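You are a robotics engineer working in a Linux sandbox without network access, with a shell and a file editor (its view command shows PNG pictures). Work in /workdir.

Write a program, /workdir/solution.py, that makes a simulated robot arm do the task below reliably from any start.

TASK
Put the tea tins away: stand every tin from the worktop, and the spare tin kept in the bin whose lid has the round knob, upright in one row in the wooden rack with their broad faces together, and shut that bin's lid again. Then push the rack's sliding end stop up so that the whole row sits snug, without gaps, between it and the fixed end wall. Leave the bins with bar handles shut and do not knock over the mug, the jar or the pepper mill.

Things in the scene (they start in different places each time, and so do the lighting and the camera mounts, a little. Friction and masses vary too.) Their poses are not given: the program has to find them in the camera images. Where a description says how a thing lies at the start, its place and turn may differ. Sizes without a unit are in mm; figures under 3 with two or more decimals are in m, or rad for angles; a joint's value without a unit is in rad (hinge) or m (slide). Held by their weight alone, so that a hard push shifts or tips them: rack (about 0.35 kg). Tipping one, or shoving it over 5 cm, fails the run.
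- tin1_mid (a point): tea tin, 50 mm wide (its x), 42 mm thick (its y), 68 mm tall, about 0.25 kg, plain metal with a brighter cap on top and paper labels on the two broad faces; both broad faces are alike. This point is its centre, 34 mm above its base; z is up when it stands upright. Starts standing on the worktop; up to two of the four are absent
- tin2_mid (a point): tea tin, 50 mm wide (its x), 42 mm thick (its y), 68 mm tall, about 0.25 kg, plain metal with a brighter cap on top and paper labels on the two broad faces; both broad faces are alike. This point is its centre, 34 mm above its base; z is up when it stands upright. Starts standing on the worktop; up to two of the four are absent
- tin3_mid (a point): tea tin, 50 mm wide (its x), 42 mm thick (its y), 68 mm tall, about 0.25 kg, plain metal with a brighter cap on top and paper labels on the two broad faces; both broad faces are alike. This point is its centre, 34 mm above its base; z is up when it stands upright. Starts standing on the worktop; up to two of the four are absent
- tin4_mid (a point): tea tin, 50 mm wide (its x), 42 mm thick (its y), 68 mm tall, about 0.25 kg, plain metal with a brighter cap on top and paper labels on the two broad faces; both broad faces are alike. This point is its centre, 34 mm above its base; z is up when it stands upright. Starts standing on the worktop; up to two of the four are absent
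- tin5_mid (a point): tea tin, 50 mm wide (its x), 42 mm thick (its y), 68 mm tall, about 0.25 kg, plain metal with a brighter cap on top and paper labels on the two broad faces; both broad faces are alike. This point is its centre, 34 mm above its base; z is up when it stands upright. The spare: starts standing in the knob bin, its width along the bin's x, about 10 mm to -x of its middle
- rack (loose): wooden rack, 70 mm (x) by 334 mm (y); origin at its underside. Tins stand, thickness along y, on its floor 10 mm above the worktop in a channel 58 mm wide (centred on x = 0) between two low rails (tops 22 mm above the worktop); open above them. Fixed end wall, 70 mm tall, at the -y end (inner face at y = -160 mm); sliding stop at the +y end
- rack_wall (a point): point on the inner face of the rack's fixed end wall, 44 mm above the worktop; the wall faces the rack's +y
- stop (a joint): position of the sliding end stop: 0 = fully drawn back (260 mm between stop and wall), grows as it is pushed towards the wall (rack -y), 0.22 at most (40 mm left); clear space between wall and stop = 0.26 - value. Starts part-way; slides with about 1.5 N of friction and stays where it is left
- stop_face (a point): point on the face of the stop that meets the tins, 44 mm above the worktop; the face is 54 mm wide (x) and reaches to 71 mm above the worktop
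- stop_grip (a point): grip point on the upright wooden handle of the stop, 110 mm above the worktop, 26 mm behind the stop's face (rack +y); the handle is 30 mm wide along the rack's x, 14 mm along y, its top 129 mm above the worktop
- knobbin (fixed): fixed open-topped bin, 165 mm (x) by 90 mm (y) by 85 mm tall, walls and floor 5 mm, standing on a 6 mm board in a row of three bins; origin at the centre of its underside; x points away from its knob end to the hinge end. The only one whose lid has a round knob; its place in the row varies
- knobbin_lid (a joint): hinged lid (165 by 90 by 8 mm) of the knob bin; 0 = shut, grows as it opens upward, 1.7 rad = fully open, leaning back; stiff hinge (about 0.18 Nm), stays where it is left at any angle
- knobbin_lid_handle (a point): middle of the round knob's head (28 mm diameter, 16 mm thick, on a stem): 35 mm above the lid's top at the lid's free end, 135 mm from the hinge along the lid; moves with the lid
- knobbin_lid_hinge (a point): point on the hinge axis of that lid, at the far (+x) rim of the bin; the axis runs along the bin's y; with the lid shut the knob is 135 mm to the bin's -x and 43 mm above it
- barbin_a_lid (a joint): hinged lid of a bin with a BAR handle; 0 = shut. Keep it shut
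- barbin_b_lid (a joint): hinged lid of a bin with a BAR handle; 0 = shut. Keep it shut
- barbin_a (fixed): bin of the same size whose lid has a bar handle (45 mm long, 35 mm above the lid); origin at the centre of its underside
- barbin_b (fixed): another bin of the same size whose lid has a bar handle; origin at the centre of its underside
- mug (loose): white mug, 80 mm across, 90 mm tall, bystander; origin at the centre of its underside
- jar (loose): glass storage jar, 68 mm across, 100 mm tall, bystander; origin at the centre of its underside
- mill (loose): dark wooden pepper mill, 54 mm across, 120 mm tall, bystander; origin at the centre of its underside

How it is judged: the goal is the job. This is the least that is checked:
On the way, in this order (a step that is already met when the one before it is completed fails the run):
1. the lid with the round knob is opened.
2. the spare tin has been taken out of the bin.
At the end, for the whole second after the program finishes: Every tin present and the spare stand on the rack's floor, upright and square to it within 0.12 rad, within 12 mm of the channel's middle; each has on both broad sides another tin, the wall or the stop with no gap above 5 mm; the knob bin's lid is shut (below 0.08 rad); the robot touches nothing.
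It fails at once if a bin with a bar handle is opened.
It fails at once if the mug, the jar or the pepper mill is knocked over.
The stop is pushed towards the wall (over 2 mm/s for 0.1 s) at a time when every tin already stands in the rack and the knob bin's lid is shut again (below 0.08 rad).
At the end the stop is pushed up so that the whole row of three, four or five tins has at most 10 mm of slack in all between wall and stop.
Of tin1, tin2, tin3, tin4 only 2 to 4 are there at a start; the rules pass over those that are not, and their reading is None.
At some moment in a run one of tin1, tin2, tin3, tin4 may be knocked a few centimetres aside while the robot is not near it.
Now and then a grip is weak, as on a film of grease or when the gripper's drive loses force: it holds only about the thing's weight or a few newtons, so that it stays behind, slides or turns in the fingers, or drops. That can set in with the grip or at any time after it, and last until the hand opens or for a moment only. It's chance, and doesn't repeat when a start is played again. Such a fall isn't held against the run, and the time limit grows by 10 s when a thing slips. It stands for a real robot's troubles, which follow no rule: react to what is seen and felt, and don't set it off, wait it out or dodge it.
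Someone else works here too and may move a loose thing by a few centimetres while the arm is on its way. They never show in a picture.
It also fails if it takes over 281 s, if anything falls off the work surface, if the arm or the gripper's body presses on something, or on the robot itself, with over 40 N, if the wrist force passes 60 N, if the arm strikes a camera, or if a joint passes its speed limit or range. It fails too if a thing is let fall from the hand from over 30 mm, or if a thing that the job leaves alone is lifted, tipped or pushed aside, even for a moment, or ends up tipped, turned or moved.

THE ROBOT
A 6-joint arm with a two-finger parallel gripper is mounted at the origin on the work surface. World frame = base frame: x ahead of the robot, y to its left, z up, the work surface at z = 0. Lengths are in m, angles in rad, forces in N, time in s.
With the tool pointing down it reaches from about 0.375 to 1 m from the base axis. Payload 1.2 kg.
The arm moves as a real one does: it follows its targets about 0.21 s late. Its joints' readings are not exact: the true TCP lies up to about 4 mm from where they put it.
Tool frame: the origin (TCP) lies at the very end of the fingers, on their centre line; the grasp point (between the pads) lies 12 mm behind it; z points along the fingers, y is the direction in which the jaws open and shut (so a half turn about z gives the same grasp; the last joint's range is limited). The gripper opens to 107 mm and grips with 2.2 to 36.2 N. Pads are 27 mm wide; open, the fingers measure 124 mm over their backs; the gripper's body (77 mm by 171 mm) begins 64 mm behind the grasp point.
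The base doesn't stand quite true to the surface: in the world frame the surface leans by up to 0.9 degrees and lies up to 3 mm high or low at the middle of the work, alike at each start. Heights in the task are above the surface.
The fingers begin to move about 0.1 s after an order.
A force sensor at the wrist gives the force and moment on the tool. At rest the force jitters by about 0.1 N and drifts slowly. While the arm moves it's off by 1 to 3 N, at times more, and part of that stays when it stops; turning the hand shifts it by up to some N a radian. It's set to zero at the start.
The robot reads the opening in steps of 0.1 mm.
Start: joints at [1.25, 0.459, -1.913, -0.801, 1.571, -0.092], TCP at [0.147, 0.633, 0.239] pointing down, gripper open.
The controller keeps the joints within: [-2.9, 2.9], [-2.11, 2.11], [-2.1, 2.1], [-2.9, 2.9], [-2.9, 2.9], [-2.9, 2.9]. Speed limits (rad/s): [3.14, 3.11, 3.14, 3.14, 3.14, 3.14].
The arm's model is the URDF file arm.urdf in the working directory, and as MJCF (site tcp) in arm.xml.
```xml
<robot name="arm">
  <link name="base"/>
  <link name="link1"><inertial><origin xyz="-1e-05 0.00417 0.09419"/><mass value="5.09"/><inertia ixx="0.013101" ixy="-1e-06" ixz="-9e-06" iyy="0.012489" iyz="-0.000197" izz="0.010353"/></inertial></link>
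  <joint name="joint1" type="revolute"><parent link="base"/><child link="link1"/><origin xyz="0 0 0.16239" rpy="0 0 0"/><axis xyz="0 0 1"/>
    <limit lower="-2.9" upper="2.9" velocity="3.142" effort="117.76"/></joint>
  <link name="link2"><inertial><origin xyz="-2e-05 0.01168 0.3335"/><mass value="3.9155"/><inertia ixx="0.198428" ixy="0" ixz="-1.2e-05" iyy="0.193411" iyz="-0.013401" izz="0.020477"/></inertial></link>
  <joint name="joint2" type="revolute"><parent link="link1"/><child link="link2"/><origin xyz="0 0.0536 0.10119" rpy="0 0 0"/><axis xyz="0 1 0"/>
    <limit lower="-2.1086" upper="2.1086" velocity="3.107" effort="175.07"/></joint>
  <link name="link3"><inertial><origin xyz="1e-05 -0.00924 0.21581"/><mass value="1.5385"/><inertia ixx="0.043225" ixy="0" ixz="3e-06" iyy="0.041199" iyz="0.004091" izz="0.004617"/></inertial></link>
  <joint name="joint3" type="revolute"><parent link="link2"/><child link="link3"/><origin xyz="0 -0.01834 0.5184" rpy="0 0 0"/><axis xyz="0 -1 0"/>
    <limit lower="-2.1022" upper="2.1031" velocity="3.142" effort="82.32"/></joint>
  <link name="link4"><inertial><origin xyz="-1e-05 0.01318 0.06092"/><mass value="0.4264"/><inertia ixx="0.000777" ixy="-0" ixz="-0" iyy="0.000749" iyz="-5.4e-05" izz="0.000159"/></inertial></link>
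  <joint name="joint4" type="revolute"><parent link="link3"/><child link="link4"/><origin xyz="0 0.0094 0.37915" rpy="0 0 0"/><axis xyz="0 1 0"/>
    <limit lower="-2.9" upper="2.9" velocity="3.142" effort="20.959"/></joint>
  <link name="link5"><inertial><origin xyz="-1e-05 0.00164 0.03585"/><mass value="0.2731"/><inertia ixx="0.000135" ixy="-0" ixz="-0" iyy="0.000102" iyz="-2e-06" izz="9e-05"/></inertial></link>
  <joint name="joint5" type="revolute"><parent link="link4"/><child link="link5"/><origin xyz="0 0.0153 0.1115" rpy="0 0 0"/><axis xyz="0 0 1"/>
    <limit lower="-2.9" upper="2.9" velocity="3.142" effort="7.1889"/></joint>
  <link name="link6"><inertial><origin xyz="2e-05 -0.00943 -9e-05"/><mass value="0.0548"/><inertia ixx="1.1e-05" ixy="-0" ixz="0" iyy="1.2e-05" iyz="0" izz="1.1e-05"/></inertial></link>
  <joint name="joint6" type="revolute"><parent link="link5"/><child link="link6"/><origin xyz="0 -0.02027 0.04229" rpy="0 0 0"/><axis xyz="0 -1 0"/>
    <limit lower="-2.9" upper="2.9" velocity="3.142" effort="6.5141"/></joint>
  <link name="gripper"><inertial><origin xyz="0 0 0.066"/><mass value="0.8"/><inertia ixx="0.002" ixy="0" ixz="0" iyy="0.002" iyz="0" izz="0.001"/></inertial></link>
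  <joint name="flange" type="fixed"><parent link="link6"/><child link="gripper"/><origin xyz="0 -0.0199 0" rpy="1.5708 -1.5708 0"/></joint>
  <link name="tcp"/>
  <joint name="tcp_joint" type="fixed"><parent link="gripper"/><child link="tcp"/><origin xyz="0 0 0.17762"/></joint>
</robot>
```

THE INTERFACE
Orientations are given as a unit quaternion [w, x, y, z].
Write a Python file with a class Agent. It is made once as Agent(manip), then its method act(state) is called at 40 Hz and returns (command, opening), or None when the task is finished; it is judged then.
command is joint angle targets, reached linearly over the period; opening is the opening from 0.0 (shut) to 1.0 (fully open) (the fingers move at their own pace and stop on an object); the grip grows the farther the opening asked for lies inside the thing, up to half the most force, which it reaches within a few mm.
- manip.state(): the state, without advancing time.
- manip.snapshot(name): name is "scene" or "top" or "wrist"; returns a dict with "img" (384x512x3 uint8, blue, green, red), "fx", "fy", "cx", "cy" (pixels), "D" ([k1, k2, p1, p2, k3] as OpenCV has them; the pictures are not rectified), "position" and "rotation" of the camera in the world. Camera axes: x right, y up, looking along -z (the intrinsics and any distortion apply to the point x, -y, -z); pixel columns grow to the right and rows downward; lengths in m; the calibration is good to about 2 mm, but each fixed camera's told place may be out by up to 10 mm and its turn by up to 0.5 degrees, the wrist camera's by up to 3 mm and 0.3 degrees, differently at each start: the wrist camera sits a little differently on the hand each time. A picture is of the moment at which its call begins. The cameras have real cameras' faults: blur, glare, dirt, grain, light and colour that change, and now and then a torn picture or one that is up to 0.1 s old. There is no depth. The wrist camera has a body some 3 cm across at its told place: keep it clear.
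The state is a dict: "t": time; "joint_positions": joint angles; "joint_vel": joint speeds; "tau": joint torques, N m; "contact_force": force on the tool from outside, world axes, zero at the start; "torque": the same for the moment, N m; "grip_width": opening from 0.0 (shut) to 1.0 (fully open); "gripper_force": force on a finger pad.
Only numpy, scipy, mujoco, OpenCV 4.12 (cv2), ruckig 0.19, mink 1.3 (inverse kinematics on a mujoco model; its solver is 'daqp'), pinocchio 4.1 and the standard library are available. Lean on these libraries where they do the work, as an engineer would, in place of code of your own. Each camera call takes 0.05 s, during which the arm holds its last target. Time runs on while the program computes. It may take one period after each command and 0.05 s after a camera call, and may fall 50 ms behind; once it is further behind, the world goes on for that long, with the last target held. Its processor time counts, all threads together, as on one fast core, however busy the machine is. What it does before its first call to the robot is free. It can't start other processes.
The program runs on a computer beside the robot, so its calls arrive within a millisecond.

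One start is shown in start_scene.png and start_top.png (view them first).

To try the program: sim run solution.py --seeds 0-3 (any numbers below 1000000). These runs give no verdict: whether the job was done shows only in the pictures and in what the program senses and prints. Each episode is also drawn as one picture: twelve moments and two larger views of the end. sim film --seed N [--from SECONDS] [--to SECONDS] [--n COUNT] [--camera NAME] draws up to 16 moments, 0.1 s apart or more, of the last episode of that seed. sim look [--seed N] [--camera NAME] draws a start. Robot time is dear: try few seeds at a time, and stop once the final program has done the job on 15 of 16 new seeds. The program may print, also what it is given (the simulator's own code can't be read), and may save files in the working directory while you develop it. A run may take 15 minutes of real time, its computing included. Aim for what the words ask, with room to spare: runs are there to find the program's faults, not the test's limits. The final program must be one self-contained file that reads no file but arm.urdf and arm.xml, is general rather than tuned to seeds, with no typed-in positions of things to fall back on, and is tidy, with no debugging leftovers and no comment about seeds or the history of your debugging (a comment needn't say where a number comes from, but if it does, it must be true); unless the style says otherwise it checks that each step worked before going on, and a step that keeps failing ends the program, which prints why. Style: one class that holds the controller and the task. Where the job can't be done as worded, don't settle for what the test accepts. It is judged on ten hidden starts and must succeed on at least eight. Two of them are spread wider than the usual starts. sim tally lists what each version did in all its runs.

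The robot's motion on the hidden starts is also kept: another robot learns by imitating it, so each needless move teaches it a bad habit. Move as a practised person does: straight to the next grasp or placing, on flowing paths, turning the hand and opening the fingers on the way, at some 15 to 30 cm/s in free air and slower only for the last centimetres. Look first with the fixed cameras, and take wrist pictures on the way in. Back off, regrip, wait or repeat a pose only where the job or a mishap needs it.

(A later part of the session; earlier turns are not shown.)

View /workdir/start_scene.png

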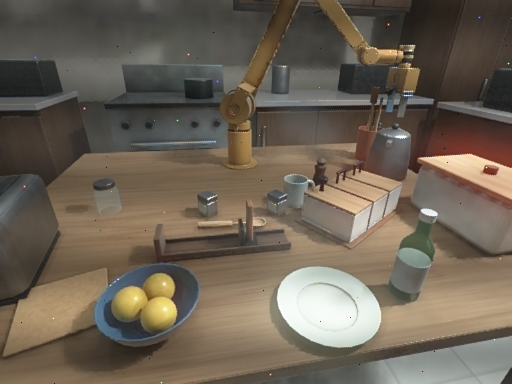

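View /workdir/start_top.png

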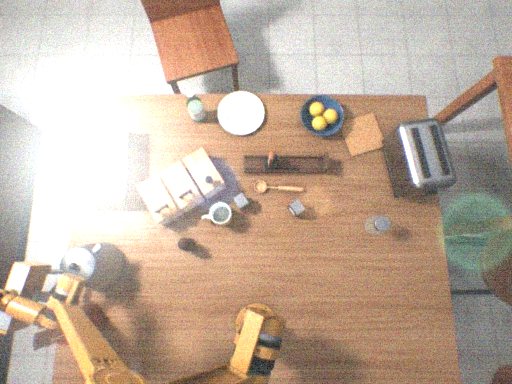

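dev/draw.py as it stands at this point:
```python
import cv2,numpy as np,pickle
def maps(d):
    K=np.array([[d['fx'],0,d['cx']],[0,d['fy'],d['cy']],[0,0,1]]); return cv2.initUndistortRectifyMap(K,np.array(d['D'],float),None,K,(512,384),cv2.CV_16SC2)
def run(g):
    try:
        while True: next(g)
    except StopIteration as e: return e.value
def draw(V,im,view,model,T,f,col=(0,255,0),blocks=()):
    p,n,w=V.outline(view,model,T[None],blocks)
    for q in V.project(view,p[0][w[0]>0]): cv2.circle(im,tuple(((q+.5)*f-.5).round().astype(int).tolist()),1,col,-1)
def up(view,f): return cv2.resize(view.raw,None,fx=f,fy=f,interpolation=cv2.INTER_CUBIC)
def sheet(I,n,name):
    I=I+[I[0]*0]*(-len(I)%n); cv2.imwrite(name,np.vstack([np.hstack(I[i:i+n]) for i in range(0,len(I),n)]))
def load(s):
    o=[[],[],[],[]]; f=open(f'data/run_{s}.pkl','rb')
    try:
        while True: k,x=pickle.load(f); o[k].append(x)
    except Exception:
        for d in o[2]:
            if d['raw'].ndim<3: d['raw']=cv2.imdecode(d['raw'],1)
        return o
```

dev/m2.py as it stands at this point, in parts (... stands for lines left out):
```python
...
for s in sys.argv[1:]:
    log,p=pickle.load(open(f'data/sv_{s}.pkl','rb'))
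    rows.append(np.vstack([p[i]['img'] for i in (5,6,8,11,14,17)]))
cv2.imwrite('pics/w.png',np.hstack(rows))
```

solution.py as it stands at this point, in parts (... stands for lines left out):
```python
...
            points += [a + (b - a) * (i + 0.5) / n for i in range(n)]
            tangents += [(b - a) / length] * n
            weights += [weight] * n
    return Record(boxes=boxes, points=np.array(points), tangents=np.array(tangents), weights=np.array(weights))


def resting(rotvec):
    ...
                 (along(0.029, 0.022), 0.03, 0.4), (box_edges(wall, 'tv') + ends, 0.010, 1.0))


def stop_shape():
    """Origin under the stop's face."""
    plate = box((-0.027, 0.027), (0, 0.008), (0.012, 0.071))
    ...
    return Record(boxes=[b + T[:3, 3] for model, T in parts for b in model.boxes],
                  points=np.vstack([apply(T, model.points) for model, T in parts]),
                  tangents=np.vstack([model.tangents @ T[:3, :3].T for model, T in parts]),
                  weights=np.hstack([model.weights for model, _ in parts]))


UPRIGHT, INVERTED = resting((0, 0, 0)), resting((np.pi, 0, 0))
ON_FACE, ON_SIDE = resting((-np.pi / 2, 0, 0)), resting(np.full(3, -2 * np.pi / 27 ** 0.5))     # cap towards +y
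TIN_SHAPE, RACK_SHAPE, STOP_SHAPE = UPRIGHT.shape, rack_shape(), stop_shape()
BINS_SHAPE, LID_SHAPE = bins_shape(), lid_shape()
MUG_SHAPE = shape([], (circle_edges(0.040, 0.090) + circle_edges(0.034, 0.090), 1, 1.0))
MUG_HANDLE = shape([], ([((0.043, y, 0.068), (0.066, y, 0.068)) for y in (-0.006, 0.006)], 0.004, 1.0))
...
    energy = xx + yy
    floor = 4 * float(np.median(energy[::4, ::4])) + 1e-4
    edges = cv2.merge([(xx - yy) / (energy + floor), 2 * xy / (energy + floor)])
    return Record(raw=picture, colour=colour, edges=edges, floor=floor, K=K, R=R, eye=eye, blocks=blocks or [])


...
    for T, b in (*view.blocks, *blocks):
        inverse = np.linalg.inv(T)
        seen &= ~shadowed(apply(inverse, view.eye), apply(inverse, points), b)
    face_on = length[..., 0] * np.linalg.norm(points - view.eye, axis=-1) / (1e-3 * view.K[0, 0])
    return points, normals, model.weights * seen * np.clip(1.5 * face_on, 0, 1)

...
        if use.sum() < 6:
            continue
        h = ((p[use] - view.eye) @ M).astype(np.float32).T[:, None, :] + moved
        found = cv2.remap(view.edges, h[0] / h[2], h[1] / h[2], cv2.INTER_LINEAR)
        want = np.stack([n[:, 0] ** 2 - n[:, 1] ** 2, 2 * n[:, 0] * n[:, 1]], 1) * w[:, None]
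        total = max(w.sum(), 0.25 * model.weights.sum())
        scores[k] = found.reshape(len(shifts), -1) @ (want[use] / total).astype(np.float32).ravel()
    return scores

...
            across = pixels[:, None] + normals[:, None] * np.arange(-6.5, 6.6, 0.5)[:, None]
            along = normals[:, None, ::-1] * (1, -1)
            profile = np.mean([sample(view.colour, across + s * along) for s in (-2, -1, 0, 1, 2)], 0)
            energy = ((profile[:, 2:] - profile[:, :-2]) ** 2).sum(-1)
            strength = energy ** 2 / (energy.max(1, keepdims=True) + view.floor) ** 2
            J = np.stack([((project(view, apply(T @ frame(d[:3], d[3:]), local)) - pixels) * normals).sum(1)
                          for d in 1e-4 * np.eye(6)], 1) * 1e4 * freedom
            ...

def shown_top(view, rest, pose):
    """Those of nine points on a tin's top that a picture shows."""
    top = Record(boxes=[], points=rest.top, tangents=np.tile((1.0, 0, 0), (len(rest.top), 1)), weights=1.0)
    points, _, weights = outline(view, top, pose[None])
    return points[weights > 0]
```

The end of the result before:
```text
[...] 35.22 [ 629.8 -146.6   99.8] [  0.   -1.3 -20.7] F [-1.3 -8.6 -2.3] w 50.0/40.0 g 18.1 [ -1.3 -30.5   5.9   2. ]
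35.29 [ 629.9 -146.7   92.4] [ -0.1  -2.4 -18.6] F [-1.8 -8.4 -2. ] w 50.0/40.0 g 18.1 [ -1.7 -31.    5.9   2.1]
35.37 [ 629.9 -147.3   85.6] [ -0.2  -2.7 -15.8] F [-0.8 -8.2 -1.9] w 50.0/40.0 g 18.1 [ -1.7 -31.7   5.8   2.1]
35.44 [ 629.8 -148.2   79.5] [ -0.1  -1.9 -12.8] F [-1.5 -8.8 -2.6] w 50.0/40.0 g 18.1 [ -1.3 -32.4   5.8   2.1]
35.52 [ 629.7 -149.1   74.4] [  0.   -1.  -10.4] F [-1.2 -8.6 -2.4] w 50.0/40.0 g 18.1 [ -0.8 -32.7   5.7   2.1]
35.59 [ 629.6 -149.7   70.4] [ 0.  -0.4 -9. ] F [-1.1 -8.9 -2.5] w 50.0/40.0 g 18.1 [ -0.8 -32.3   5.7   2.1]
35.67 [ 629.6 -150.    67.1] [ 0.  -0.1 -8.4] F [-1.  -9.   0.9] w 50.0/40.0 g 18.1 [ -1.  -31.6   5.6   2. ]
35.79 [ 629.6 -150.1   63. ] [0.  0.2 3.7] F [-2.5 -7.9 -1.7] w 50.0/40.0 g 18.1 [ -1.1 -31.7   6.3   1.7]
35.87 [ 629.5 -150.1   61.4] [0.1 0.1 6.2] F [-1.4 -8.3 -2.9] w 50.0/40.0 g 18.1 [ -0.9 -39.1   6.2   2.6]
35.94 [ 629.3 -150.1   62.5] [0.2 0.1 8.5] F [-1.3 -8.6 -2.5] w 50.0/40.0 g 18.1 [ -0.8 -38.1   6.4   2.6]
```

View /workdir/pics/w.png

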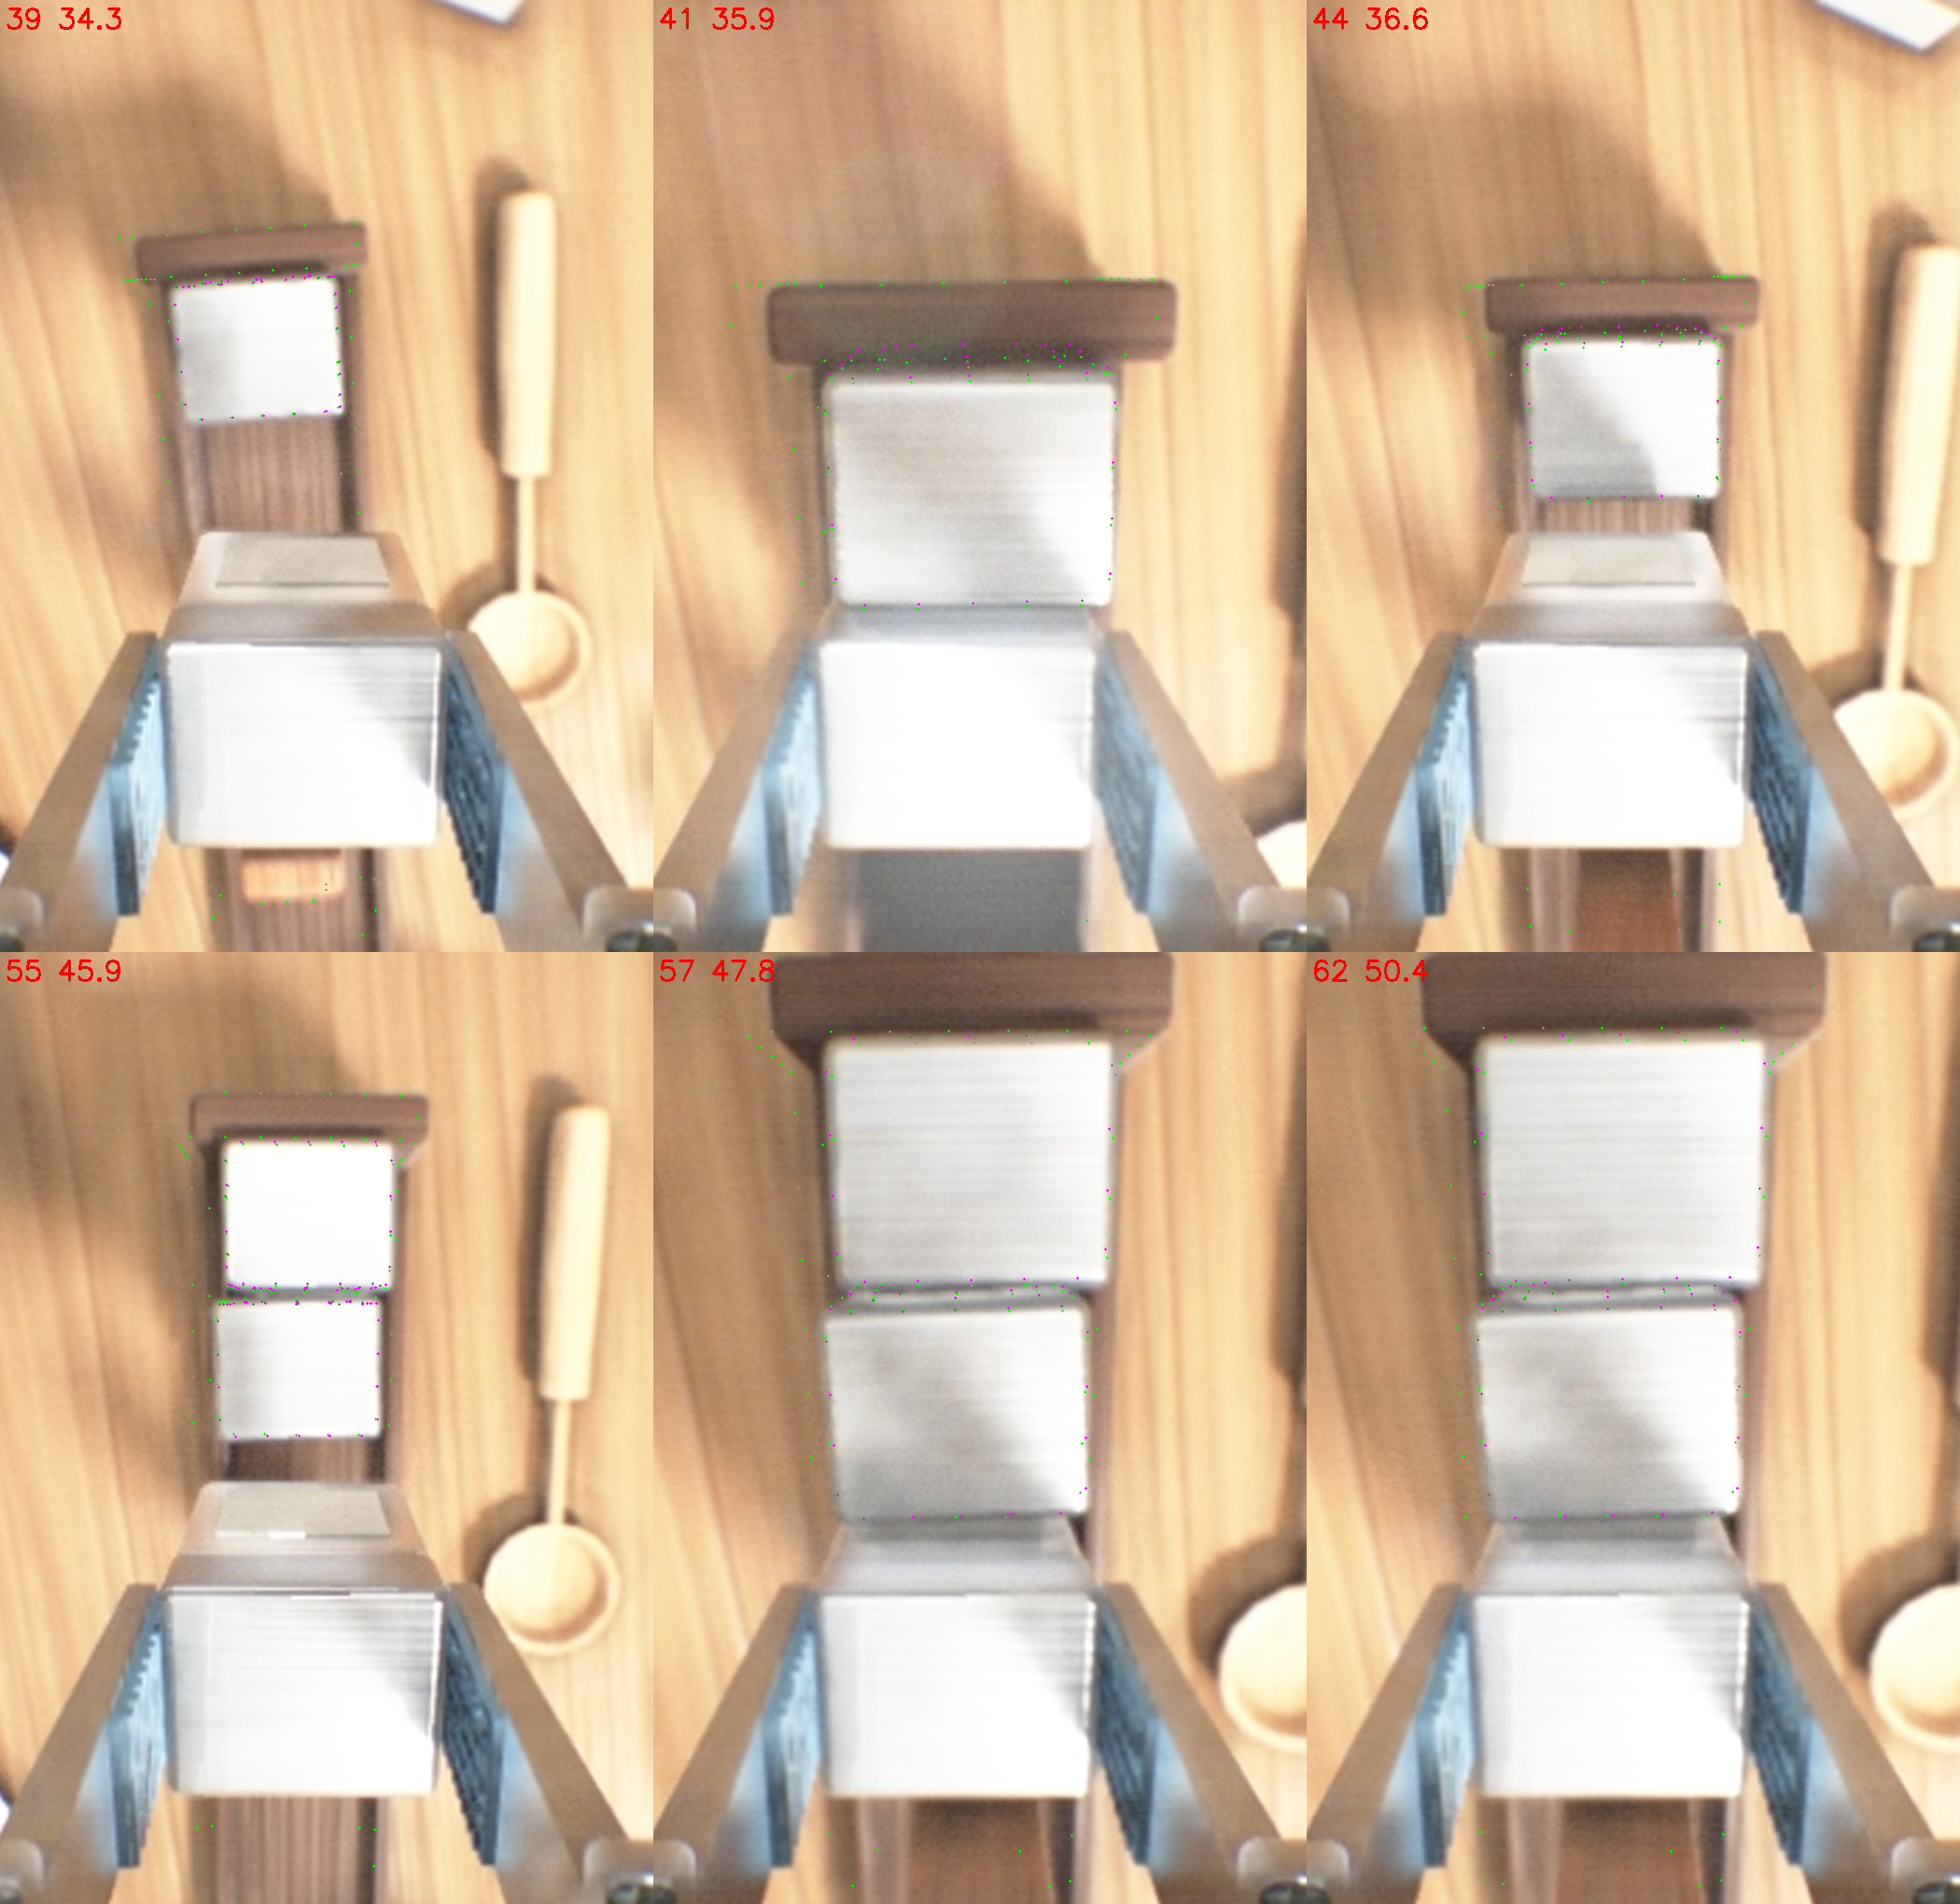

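```bash
cd /workdir; export OPENBLAS_NUM_THREADS=1; cat > /tmp/p.py <<'E'
exec(open('dev/ed.py').read())
rep("""    return Record(boxes=boxes, points=np.array(points), tangents=np.array(tangents), weights=np.array(weights))
""","""    return Record(boxes=boxes, points=np.array(points), tangents=np.array(tangents), weights=np.array(weights), dark=False)
""")
rep("""                  weights=np.hstack([model.weights for model, _ in parts]))
""","""                  weights=np.hstack([model.weights for model, _ in parts]), dark=all(model.dark for model, _ in parts))
""")
rep("(len(rest.top), 1)), weights=1.0)","(len(rest.top), 1)), weights=1.0, dark=False)")
rep('''def stop_shape():''','''def rack_silhouette():
    """The rack as a dark thing on a lighter worktop, which wood grain and its own inner edges cannot mimic."""
    wall, body = RACK_SHAPE.boxes[0], box((-0.035, 0.035), (WALL_Y, 0.162), (0, 0.022))
    edges = box_edges(wall, 't')
    rails = [((x, WALL_Y, z), (x, 0.162, z)) for x in body[:, 0] for z in body[:, 2]]
    model = shape([wall, body], (edges[::2], 0.004, 1.0), (edges[1::2], 0.0015, 1.0), (box_edges(wall, 'v'), 0.008, 1.0),
                  (rails, 0.008, 1.0))
    model.dark = True
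    return model


def stop_shape():''')
rep("BINS_SHAPE, LID_SHAPE = bins_shape(), lid_shape()","RACK_SILHOUETTE, BINS_SHAPE, LID_SHAPE = rack_silhouette(), bins_shape(), lid_shape()")
rep("""    return Record(raw=picture, colour=colour, edges=edges,""","""    slope = cv2.merge([gx[..., 0], gy[..., 0]]) / np.sqrt(gx[..., :1] ** 2 + gy[..., :1] ** 2 + 0.005)
    return Record(raw=picture, colour=colour, edges=edges, slope=slope,""")
rep("""    face_on = length""","""    if model.dark:      # only the silhouette counts, with its normals turned outward
        aside = 0.004 * np.concatenate([normals, 0 * length], -1) @ view.R.T
        rays = (points - view.eye) / np.linalg.norm(points - view.eye, axis=-1, keepdims=True)
        covered = [np.any([shadowed((view.eye - t) @ R, (view.eye + 2 * (rays + s * aside) - t) @ R, b)
                           for b in model.boxes], 0) for s in (-1, 1)]
        seen &= covered[0] != covered[1]
        normals = np.where(covered[0][..., None], normals, -normals)
    face_on = length""")
rep("""        found = cv2.remap(view.edges, h[0] / h[2], h[1] / h[2], cv2.INTER_LINEAR)
        want = np.stack([n[:, 0] ** 2 - n[:, 1] ** 2, 2 * n[:, 0] * n[:, 1]], 1) * w[:, None]
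        total = max(w.sum(), 0.25 * model.weights.sum())
""","""        found = cv2.remap(view.slope if model.dark else view.edges, h[0] / h[2], h[1] / h[2], cv2.INTER_LINEAR)
        want = (n if model.dark else np.stack([n[:, 0] ** 2 - n[:, 1] ** 2, 2 * n[:, 0] * n[:, 1]], 1)) * w[:, None]
        total = max(w.sum(), (0.15 if model.dark else 0.25) * model.weights.sum())
""")
rep("""            energy = ((profile[:, 2:] - profile[:, :-2]) ** 2).sum(-1)
""","""            rise = profile[:, 2:] - profile[:, :-2]
            energy = np.maximum(rise[..., 0], 0) ** 2 if model.dark else (rise ** 2).sum(-1)
""")
save()
E
python /tmp/p.py
cat > dev/rk.py <<'E'
import sys; sys.path.insert(0,'.');sys.path.insert(0,'dev')
import solution as V
from solution import *; from draw import *
np.set_printoptions(suppress=True);L,N,Vs,E=load(sys.argv[1]); I=[]
for t,name,i,m,T,bl in N:
    if name!='see_rack': continue
    d=Vs[i]; v=make_view(d['raw'],d['K'],d['R'],d['eye'],list(bl)); c=halved(v)
    R=T@frame(m['boxes'][0][0]-RACK_SHAPE.boxes[0][0]); b=[(T,x+[[-.002],[.002]]) for x in m['boxes'][6:]]
    pivot=apply(np.linalg.inv(R),v.eye)*(0,1,0); t0=time.process_time()
    A,s=best_match([c],RACK_SILHOUETTE,[R@about(pivot,(0,0,a)) for a in np.arange(-3,4)*.02],square_grid(.02,.002),b)
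    A=refine(v,assembly([(RACK_SILHOUETTE,frame(-pivot))]),A@frame(pivot),(.004,.004,0,0,0,.02),b)@frame(-pivot)
    q=(0,-.12,0)
    print('%.2f #%d'%(t,i),'old',(apply(R,q)[:2]*1e3).round(1),'new',(apply(A,q)[:2]*1e3).round(1),'%.3f s %.2f %.2f'%(yaw_of(A),s,fit_score(v,RACK_SILHOUETTE,A,b)),(d['tool'][:3,3]*1e3).round(),'%.3f'%(time.process_time()-t0))
    im=up(v,2); draw(V,im,v,RACK_SILHOUETTE,A,2,(0,255,0),b); I.append(im[:700,250:750])
I=[I[int(k)] for k in np.linspace(0,len(I)-1,8)]; sheet(I,4,'pics/w.png')
E
python dev/rk.py 900; python dev/rk.py 901;python dev/rk.py 906
```

View /workdir/pics/w.png

```text
16.79 #21 old [ 625.5 -171.8] new [ 631.6 -154.9] -0.141 s 0.62 0.53 [ 601. -106.  207.] 0.012
16.99 #22 old [ 621.7 -174.1] new [ 624.2 -174. ] -0.148 s 0.55 0.47 [ 610. -151.  203.] 0.011
17.14 #23 old [ 622.7 -171.3] new [ 624.5 -171. ] -0.156 s 0.64 0.55 [ 615. -177.  185.] 0.009
17.27 #24 old [ 623.1 -173.1] new [ 624.6 -170.9] -0.163 s 0.65 0.54 [ 620. -184.  168.] 0.009
34.07 #37 old [ 624.8 -174. ] new [ 625.8 -174.5] -0.157 s 0.57 0.42 [582. -78. 204.] 0.011
34.27 #38 old [ 625.9 -174.4] new [ 629.2 -165.1] -0.124 s 0.60 0.58 [ 607. -116.  199.] 0.013
34.39 #39 old [ 627.  -174.5] new [ 627.9 -164.9] -0.137 s 0.58 0.54 [ 619. -134.  184.] 0.011
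36.02 #41 old [ 627.7 -174.7] new [ 625.8 -174.7] -0.134 s 0.56 0.46 [ 629. -150.   63.] 0.010
36.24 #42 old [ 627.3 -174.5] new [ 625.4 -174.5] -0.128 s 0.57 0.47 [ 629. -150.   71.] 0.010
36.47 #43 old [ 627.  -174.8] new [ 623.1 -174.2] -0.138 s 0.56 0.47 [ 629. -150.  101.] 0.010
36.67 #44 old [ 627.2 -173.3] new [ 626.1 -174.8] -0.141 s 0.55 0.44 [ 631. -150.  138.] 0.010
42.77 #48 old [ 627.3 -173.4] new [ 625.1 -172.2] -0.146 s 0.51 0.46 [ 605. -162.  191.] 0.010
42.97 #49 old [ 627.  -173.9] new [ 624.2 -174.4] -0.146 s 0.47 0.48 [ 623. -124.  190.] 0.011
45.22 #51 old [ 627.1 -173.6] new [ 625. -174.] -0.159 s 0.50 0.42 [ 636. -106.  144.] 0.011
45.47 #52 old [ 627.7 -173.7] new [ 624.7 -173.8] -0.147 s 0.51 0.47 [ 635. -107.  176.] 0.010
45.69 #53 old [ 627.7 -173.8] new [ 624.7 -173.7] -0.146 s 0.58 0.53 [ 635. -107.  185.] 0.011
45.87 #54 old [ 627.6 -173.7] new [ 624.9 -173.9] -0.149 s 0.61 0.50 [ 635. -104.  183.] 0.011
46.02 #55 old [ 627.6 -173.8] new [ 624.8 -173.7] -0.153 s 0.56 0.46 [ 635. -103.  174.] 0.011
47.92 #57 old [ 627.3 -174. ] new [ 627.1 -176. ] -0.183 s 0.38 0.29 [ 635. -105.   80.] 0.009
48.17 #58 old [ 627.  -173.7] new [ 623.3 -173.4] -0.148 s 0.51 0.43 [ 636. -105.  121.] 0.011
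48.42 #59 old [ 627.3 -173.6] new [ 624.4 -174. ] -0.153 s 0.52 0.43 [ 636. -105.  166.] 0.011
48.57 #60 old [ 627.4 -173.5] new [ 624.3 -173.7] -0.138 s 0.52 0.48 [ 636. -104.  181.] 0.011
50.47 #62 old [ 627.1 -174.2] new [ 627.1 -176.1] -0.184 s 0.37 0.31 [ 635. -105.   80.] 0.009
50.69 #63 old [ 627.2 -173.9] new [ 623.3 -173.7] -0.154 s 0.55 0.43 [ 635. -105.  116.] 0.011
50.92 #64 old [ 627.4 -173.7] new [ 624.1 -173.7] -0.144 s 0.54 0.49 [ 636. -105.  158.] 0.012
51.12 #65 old [ 627.4 -173.5] new [ 625.1 -174. ] -0.157 s 0.51 0.45 [ 636. -104.  180.] 0.011
64.72 #75 old [ 627.9 -174.3] new [ 629.2 -175.1] -0.117 s 0.65 0.54 [ 582. -148.  192.] 0.012
64.92 #76 old [ 627.3 -173.8] new [ 628.7 -164.9] -0.132 s 0.47 0.46 [ 615. -121.  190.] 0.011
66.92 #78 old [ 627.3 -174.2] new [ 627.3 -175.4] -0.183 s 0.44 0.36 [ 635. -106.   87.] 0.010
67.14 #79 old [ 627.3 -173.8] new [ 623.1 -173.3] -0.140 s 0.52 0.45 [ 636. -106.  126.] 0.011
67.37 #80 old [ 627.5 -173.6] new [ 624.3 -173.7] -0.146 s 0.56 0.51 [ 636. -106.  167.] 0.011
67.57 #81 old [ 627.4 -173.5] new [ 625.  -174.1] -0.155 s 0.54 0.45 [ 637. -105.  185.] 0.011
69.57 #83 old [ 627.2 -174.1] new [ 627.3 -175.5] -0.182 s 0.45 0.38 [ 635. -105.   87.] 0.009
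69.82 #84 old [ 627.4 -173.9] new [ 624.  -173.6] -0.158 s 0.53 0.41 [ 636. -106.  131.] 0.011
70.04 #85 old [ 627.5 -173.6] new [ 624.3 -173.6] -0.143 s 0.56 0.50 [ 636. -106.  170.] 0.011
70.22 #86 old [ 627.4 -173.5] new [ 624.7 -174.1] -0.148 s 0.55 0.46 [ 636. -105.  185.] 0.011
72.22 #88 old [ 627.3 -174.1] new [ 627.2 -175.5] -0.181 s 0.45 0.38 [ 635. -105.   87.] 0.009
72.47 #89 old [ 627.3 -174. ] new [ 625.7 -174.1] -0.151 s 0.52 0.40 [ 636. -106.  131.] 0.011
72.69 #90 old [ 627.5 -173.7] new [ 624.2 -173.7] -0.144 s 0.55 0.49 [ 636. -106.  170.] 0.011
72.87 #91 old [ 627.4 -173.4] new [ 624.3 -173.9] -0.141 s 0.56 0.50 [ 636. -105.  185.] 0.011
83.44 #97 old [ 628.1 -174.3] new [ 629.4 -175. ] -0.116 s 0.66 0.54 [ 581. -149.  192.] 0.011
83.64 #98 old [ 627.1 -174.1] new [ 624.5 -174. ] -0.143 s 0.47 0.42 [ 615. -122.  191.] 0.012
85.64 #100 old [ 627.3 -174.1] new [ 627.2 -175.2] -0.181 s 0.46 0.36 [ 635. -106.   87.] 0.010
85.87 #101 old [ 627.4 -174. ] new [ 623.8 -173.6] -0.158 s 0.52 0.41 [ 636. -106.  126.] 0.011
86.12 #102 old [ 627.4 -173.6] new [ 624.4 -173.8] -0.144 s 0.54 0.49 [ 636. -106.  170.] 0.011
15.22 #15 old [ 660.2 -224.5] new [ 665.1 -203.5] 0.107 s 0.63 0.48 [ 644. -146.  207.] 0.012
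15.43 #16 old [ 661.3 -223.2] new [ 665.1 -210.5] 0.092 s 0.57 0.45 [ 655. -192.  203.] 0.011
29.02 #25 old [ 659.6 -223.1] new [ 669.8 -213.9] 0.098 s 0.44 0.38 [ 605. -153.  173.] 0.010
29.25 #26 old [ 660.6 -225.7] new [ 666.9 -214.3] 0.098 s 0.63 0.53 [ 631. -174.  173.] 0.011
29.38 #27 old [ 664.1 -227. ] new [ 669.9 -215.8] 0.127 s 0.55 0.56 [ 645. -186.  170.] 0.011
29.50 #28 old [ 661.2 -225.8] new [ 660.9 -214.3] 0.153 s 0.50 0.34 [ 652. -191.  164.] 0.010
29.62 #29 old [ 661.5 -225.9] new [ 661.7 -214.1] 0.156 s 0.49 0.33 [ 656. -195.  156.] 0.010
35.60 #33 old [ 659.1 -225.7] new [ 669.5 -214.5] 0.093 s 0.54 0.40 [ 561. -170.  171.] 0.010
35.80 #34 old [ 660.2 -225.5] new [ 666.1 -214. ] 0.095 s 0.59 0.45 [ 606. -163.  173.] 0.011
42.88 #38 old [ 657.6 -224.9] new [ 668.6 -213.6] 0.098 s 0.42 0.39 [ 579. -152.  192.] 0.011
43.08 #39 old [ 658.5 -224.3] new [ 663.7 -213. ] 0.087 s 0.60 0.43 [ 619. -131.  190.] 0.012
43.23 #40 old [ 658.9 -224.1] new [ 662.3 -217. ] 0.095 s 0.53 0.36 [ 640. -119.  180.] 0.010
43.38 #41 old [ 660.  -224.1] new [ 662. -232.] 0.069 s 0.53 0.23 [ 648. -114.  162.] 0.009
44.15 #43 old [ 659.9 -224. ] new [ 659.6 -222. ] 0.077 s 0.43 0.30 [ 651. -115.  122.] 0.009
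44.40 #44 old [ 659.7 -224. ] new [ 661.9 -217.8] 0.075 s 0.49 0.11 [ 651. -114.  121.] 0.009
44.65 #45 old [ 659.7 -223.9] new [ 662.  -217.7] 0.086 s 0.48 0.20 [ 649. -114.  124.] 0.009
44.80 #46 old [ 659.3 -223.8] new [ 661.4 -233.8] 0.082 s 0.52 0.27 [ 648. -114.  141.] 0.009
45.60 #48 old [ 659.5 -224. ] new [ 658.9 -220.1] 0.074 s 0.50 0.39 [ 648. -115.  119.] 0.009
45.85 #49 old [ 659.6 -223.9] new [ 658.6 -220. ] 0.072 s 0.50 0.37 [ 648. -115.  117.] 0.009
46.10 #50 old [ 659.6 -224. ] new [ 658.6 -218.1] 0.072 s 0.52 0.38 [ 647. -115.  120.] 0.011
46.25 #51 old [ 659.3 -223.9] new [ 659.7 -218. ] 0.081 s 0.48 0.32 [ 648. -115.  139.] 0.010
47.08 #53 old [ 659.6 -223.9] new [ 658.7 -222. ] 0.074 s 0.47 0.39 [ 648. -114.  116.] 0.009
47.30 #54 old [ 659.7 -223.8] new [ 658.  -219.9] 0.058 s 0.47 0.31 [ 648. -114.  115.] 0.009
47.55 #55 old [ 659.7 -224. ] new [ 658.5 -218.1] 0.072 s 0.49 0.34 [ 648. -114.  115.] 0.009
47.73 #56 old [ 659.5 -224. ] new [ 660.2 -232.1] 0.078 s 0.43 0.26 [ 647. -113.  128.] 0.009
57.38 #62 old [ 658.5 -224. ] new [ 667.  -229.4] 0.090 s 0.55 0.38 [ 581. -125.  192.] 0.009
57.58 #63 old [ 658.1 -224.3] new [ 663.1 -212.1] 0.093 s 0.63 0.47 [ 622. -118.  190.] 0.010
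57.73 #64 old [ 659.5 -224.2] new [ 659.9 -215.4] 0.083 s 0.56 0.26 [ 641. -115.  179.] 0.009
57.88 #65 old [ 659.6 -224.2] new [ 661.6 -232. ] 0.081 s 0.49 0.28 [ 646. -114.  162.] 0.009
58.65 #67 old [ 659.8 -224. ] new [ 659.1 -220. ] 0.076 s 0.47 0.32 [ 651. -113.  122.] 0.009
58.90 #68 old [ 659.8 -223.9] new [ 660.  -217.9] 0.066 s 0.52 0.18 [ 651. -113.  120.] 0.009
59.12 #69 old [ 659.6 -224. ] new [ 658.4 -220.1] 0.051 s 0.50 0.21 [ 649. -113.  122.] 0.009
59.27 #70 old [ 659.3 -224. ] new [ 661.9 -232. ] 0.082 s 0.49 0.28 [ 648. -113.  137.] 0.009
60.08 #72 old [ 659.5 -224. ] new [ 659.  -218.1] 0.074 s 0.52 0.33 [ 647. -114.  119.] 0.009
60.30 #73 old [ 659.6 -224. ] new [ 658.2 -216.2] 0.072 s 0.52 0.39 [ 647. -114.  117.] 0.009
60.52 #74 old [ 659.5 -224. ] new [ 658.2 -216.1] 0.072 s 0.52 0.40 [ 648. -114.  118.] 0.009
60.70 #75 old [ 659.4 -224.1] new [ 659.9 -217.8] 0.079 s 0.48 0.30 [ 648. -114.  134.] 0.009
61.52 #77 old [ 659.5 -224. ] new [ 658.5 -222.1] 0.073 s 0.49 0.40 [ 648. -114.  116.] 0.009
61.77 #78 old [ 659.6 -224.1] new [ 658.6 -218.2] 0.073 s 0.49 0.35 [ 648. -114.  115.] 0.009
62.02 #79 old [ 659.6 -224. ] new [ 658.4 -218.1] 0.073 s 0.49 0.35 [ 648. -113.  115.] 0.009
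62.17 #80 old [ 659.4 -224. ] new [ 659.  -207.3] 0.080 s 0.44 0.16 [ 646. -112.  129.] 0.009
71.83 #86 old [ 658.6 -224.3] new [ 665.8 -213. ] 0.097 s 0.54 0.35 [ 581. -124.  192.] 0.009
72.03 #87 old [ 658.7 -224.3] new [ 665.1 -232.3] 0.095 s 0.56 0.53 [ 622. -118.  190.] 0.010
72.17 #88 old [ 659.3 -224. ] new [ 660.5 -234.1] 0.070 s 0.53 0.40 [ 640. -114.  179.] 0.009
72.33 #89 old [ 659.7 -224.1] new [ 660.6 -226. ] 0.082 s 0.46 0.33 [ 646. -114.  162.] 0.009
73.28 #91 old [ 659.8 -224. ] new [ 659.  -222.1] 0.073 s 0.46 0.34 [ 650. -113.  120.] 0.009
73.53 #92 old [ 659.8 -223.9] new [ 659.5 -219.9] 0.078 s 0.49 0.33 [ 648. -113.  128.] 0.009
73.78 #93 old [ 660.  -223.9] new [ 660.5 -227.4] 0.061 s 0.48 0.31 [ 649. -113.  164.] 0.009
73.92 #94 old [ 660.1 -223.7] new [ 661.4 -214.5] 0.087 s 0.52 0.21 [ 649. -113.  181.] 0.010
74.72 #96 old [ 660.4 -223.9] new [ 659.4 -209.6] 0.079 s 0.44 0.27 [ 648. -114.  119.] 0.009
74.97 #97 old [ 660.4 -223.8] new [ 659.5 -225.9] 0.075 s 0.43 0.35 [ 648. -114.  118.] 0.009
75.22 #98 old [ 660.  -223.9] new [ 659.4 -224. ] 0.074 s 0.45 0.33 [ 648. -114.  120.] 0.009
75.38 #99 old [ 660.3 -223.8] new [ 660.9 -225.8] 0.082 s 0.48 0.33 [ 648. -114.  139.] 0.009
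76.20 #101 old [ 660.5 -223.7] new [ 660.1 -217.5] 0.140 s 0.41 0.24 [ 648. -114.  117.] 0.009
15.24 #14 old [ 568.7 -242.2] new [ 578.5 -223.6] -0.014 s 0.53 0.34 [ 572. -179.  207.] 0.011
15.44 #15 old [ 570.6 -242.6] new [ 577.3 -224.2] 0.035 s 0.48 0.50 [ 575. -225.  203.] 0.010
30.04 #25 old [ 568.6 -241.9] new [ 577.9 -243.2] -0.064 s 0.50 0.39 [ 542. -157.  203.] 0.010
30.27 #26 old [ 575.2 -241.8] new [ 575.3 -243.3] -0.050 s 0.60 0.52 [ 555. -183.  203.] 0.012
30.39 #27 old [ 575.4 -241.6] new [ 574.2 -243.8] -0.067 s 0.45 0.37 [ 563. -198.  196.] 0.011
32.02 #29 old [ 575.6 -242.1] new [ 572.6 -243.5] -0.033 s 0.36 0.35 [ 576. -219.   66.] 0.010
32.24 #30 old [ 575.5 -241.9] new [ 572.1 -243.3] -0.026 s 0.36 0.32 [ 575. -219.   70.] 0.010
32.47 #31 old [ 575.8 -244.2] new [ 573.8 -245.9] -0.057 s 0.44 0.38 [ 575. -220.  100.] 0.009
32.67 #32 old [ 575.6 -246.9] new [ 573.6 -248.1] -0.048 s 0.48 0.38 [ 575. -223.  137.] 0.010
32.79 #33 old [ 575.8 -247. ] new [ 573.6 -247.5] -0.043 s 0.61 0.50 [ 576. -222.  152.] 0.009
32.92 #34 old [ 576.  -247.3] new [ 573.9 -247.3] -0.047 s 0.60 0.50 [ 576. -223.  155.] 0.009
34.56 #48 old [ 576.2 -246.9] new [ 573.5 -247.7] -0.040 s 0.52 0.49 [ 574. -235.  121.] 0.009
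35.45 #56 old [ 577.6 -243.3] new [ 572.8 -247.5] -0.028 s 0.58 0.49 [ 574. -232.  121.] 0.009
35.95 #60 old [ 576.9 -247.4] new [ 572.8 -247.7] -0.025 s 0.59 0.52 [ 578. -227.  129.] 0.009
36.08 #61 old [ 576.7 -247.3] new [ 572.6 -247.6] -0.025 s 0.59 0.52 [ 578. -227.  125.] 0.009
44.52 #68 old [ 575.2 -247.9] new [ 579.4 -254.6] -0.036 s 0.51 0.39 [ 485. -217.  173.] 0.011
44.73 #69 old [ 575.7 -247.8] new [ 576.7 -239. ] -0.031 s 0.40 0.34 [ 531. -220.  172.] 0.011
44.85 #70 old [ 575.4 -247.3] new [ 575.5 -235.5] -0.040 s 0.35 0.28 [ 557. -222.  169.] 0.011
46.48 #72 old [ 576.7 -248.5] new [ 574.6 -250.5] -0.050 s 0.41 0.37 [ 575. -225.   62.] 0.010
46.70 #73 old [ 576.8 -248.9] new [ 573.5 -250.1] -0.029 s 0.36 0.33 [ 574. -225.   71.] 0.010
46.92 #74 old [ 577.1 -250.3] new [ 574.6 -251.9] -0.049 s 0.41 0.32 [ 574. -226.  100.] 0.009
47.12 #75 old [ 577.5 -254.3] new [ 575.  -254.6] -0.033 s 0.51 0.46 [ 575. -230.  138.] 0.009
47.25 #76 old [ 577.5 -253.7] new [ 575.4 -254. ] -0.030 s 0.61 0.53 [ 575. -229.  151.] 0.009
48.60 #82 old [ 577.6 -258.8] new [ 575.3 -258.6] -0.025 s 0.60 0.54 [ 574. -236.  141.] 0.009
48.73 #83 old [ 579.7 -258.8] new [ 575.7 -258.6] -0.031 s 0.60 0.57 [ 574. -236.  136.] 0.009
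48.85 #84 old [ 578.6 -258.8] new [ 576.1 -258.7] -0.042 s 0.60 0.53 [ 573. -235.  129.] 0.009
49.42 #86 old [ 578.5 -258.7] new [ 576.2 -258.9] -0.041 s 0.59 0.54 [ 576. -240.  118.] 0.009
49.65 #87 old [ 578.5 -258.9] new [ 576.2 -258.9] -0.040 s 0.60 0.53 [ 576. -240.  118.] 0.009
49.85 #88 old [ 579.  -258.8] new [ 575.7 -258.9] -0.032 s 0.61 0.54 [ 575. -240.  125.] 0.009
59.00 #95 old [ 574.9 -258.9] new [ 582.4 -271.6] -0.017 s 0.42 0.34 [ 490. -240.  173.] 0.011
59.20 #96 old [ 575.1 -259.5] new [ 577.8 -248.5] -0.026 s 0.42 0.38 [ 536. -237.  172.] 0.011
69.40 #103 old [ 574.5 -259.8] new [ 580.3 -260.6] -0.031 s 0.52 0.42 [ 523. -147.  173.] 0.011
69.65 #104 old [ 576.1 -259.8] new [ 577.4 -260.6] -0.039 s 0.57 0.45 [ 549. -169.  173.] 0.012
```

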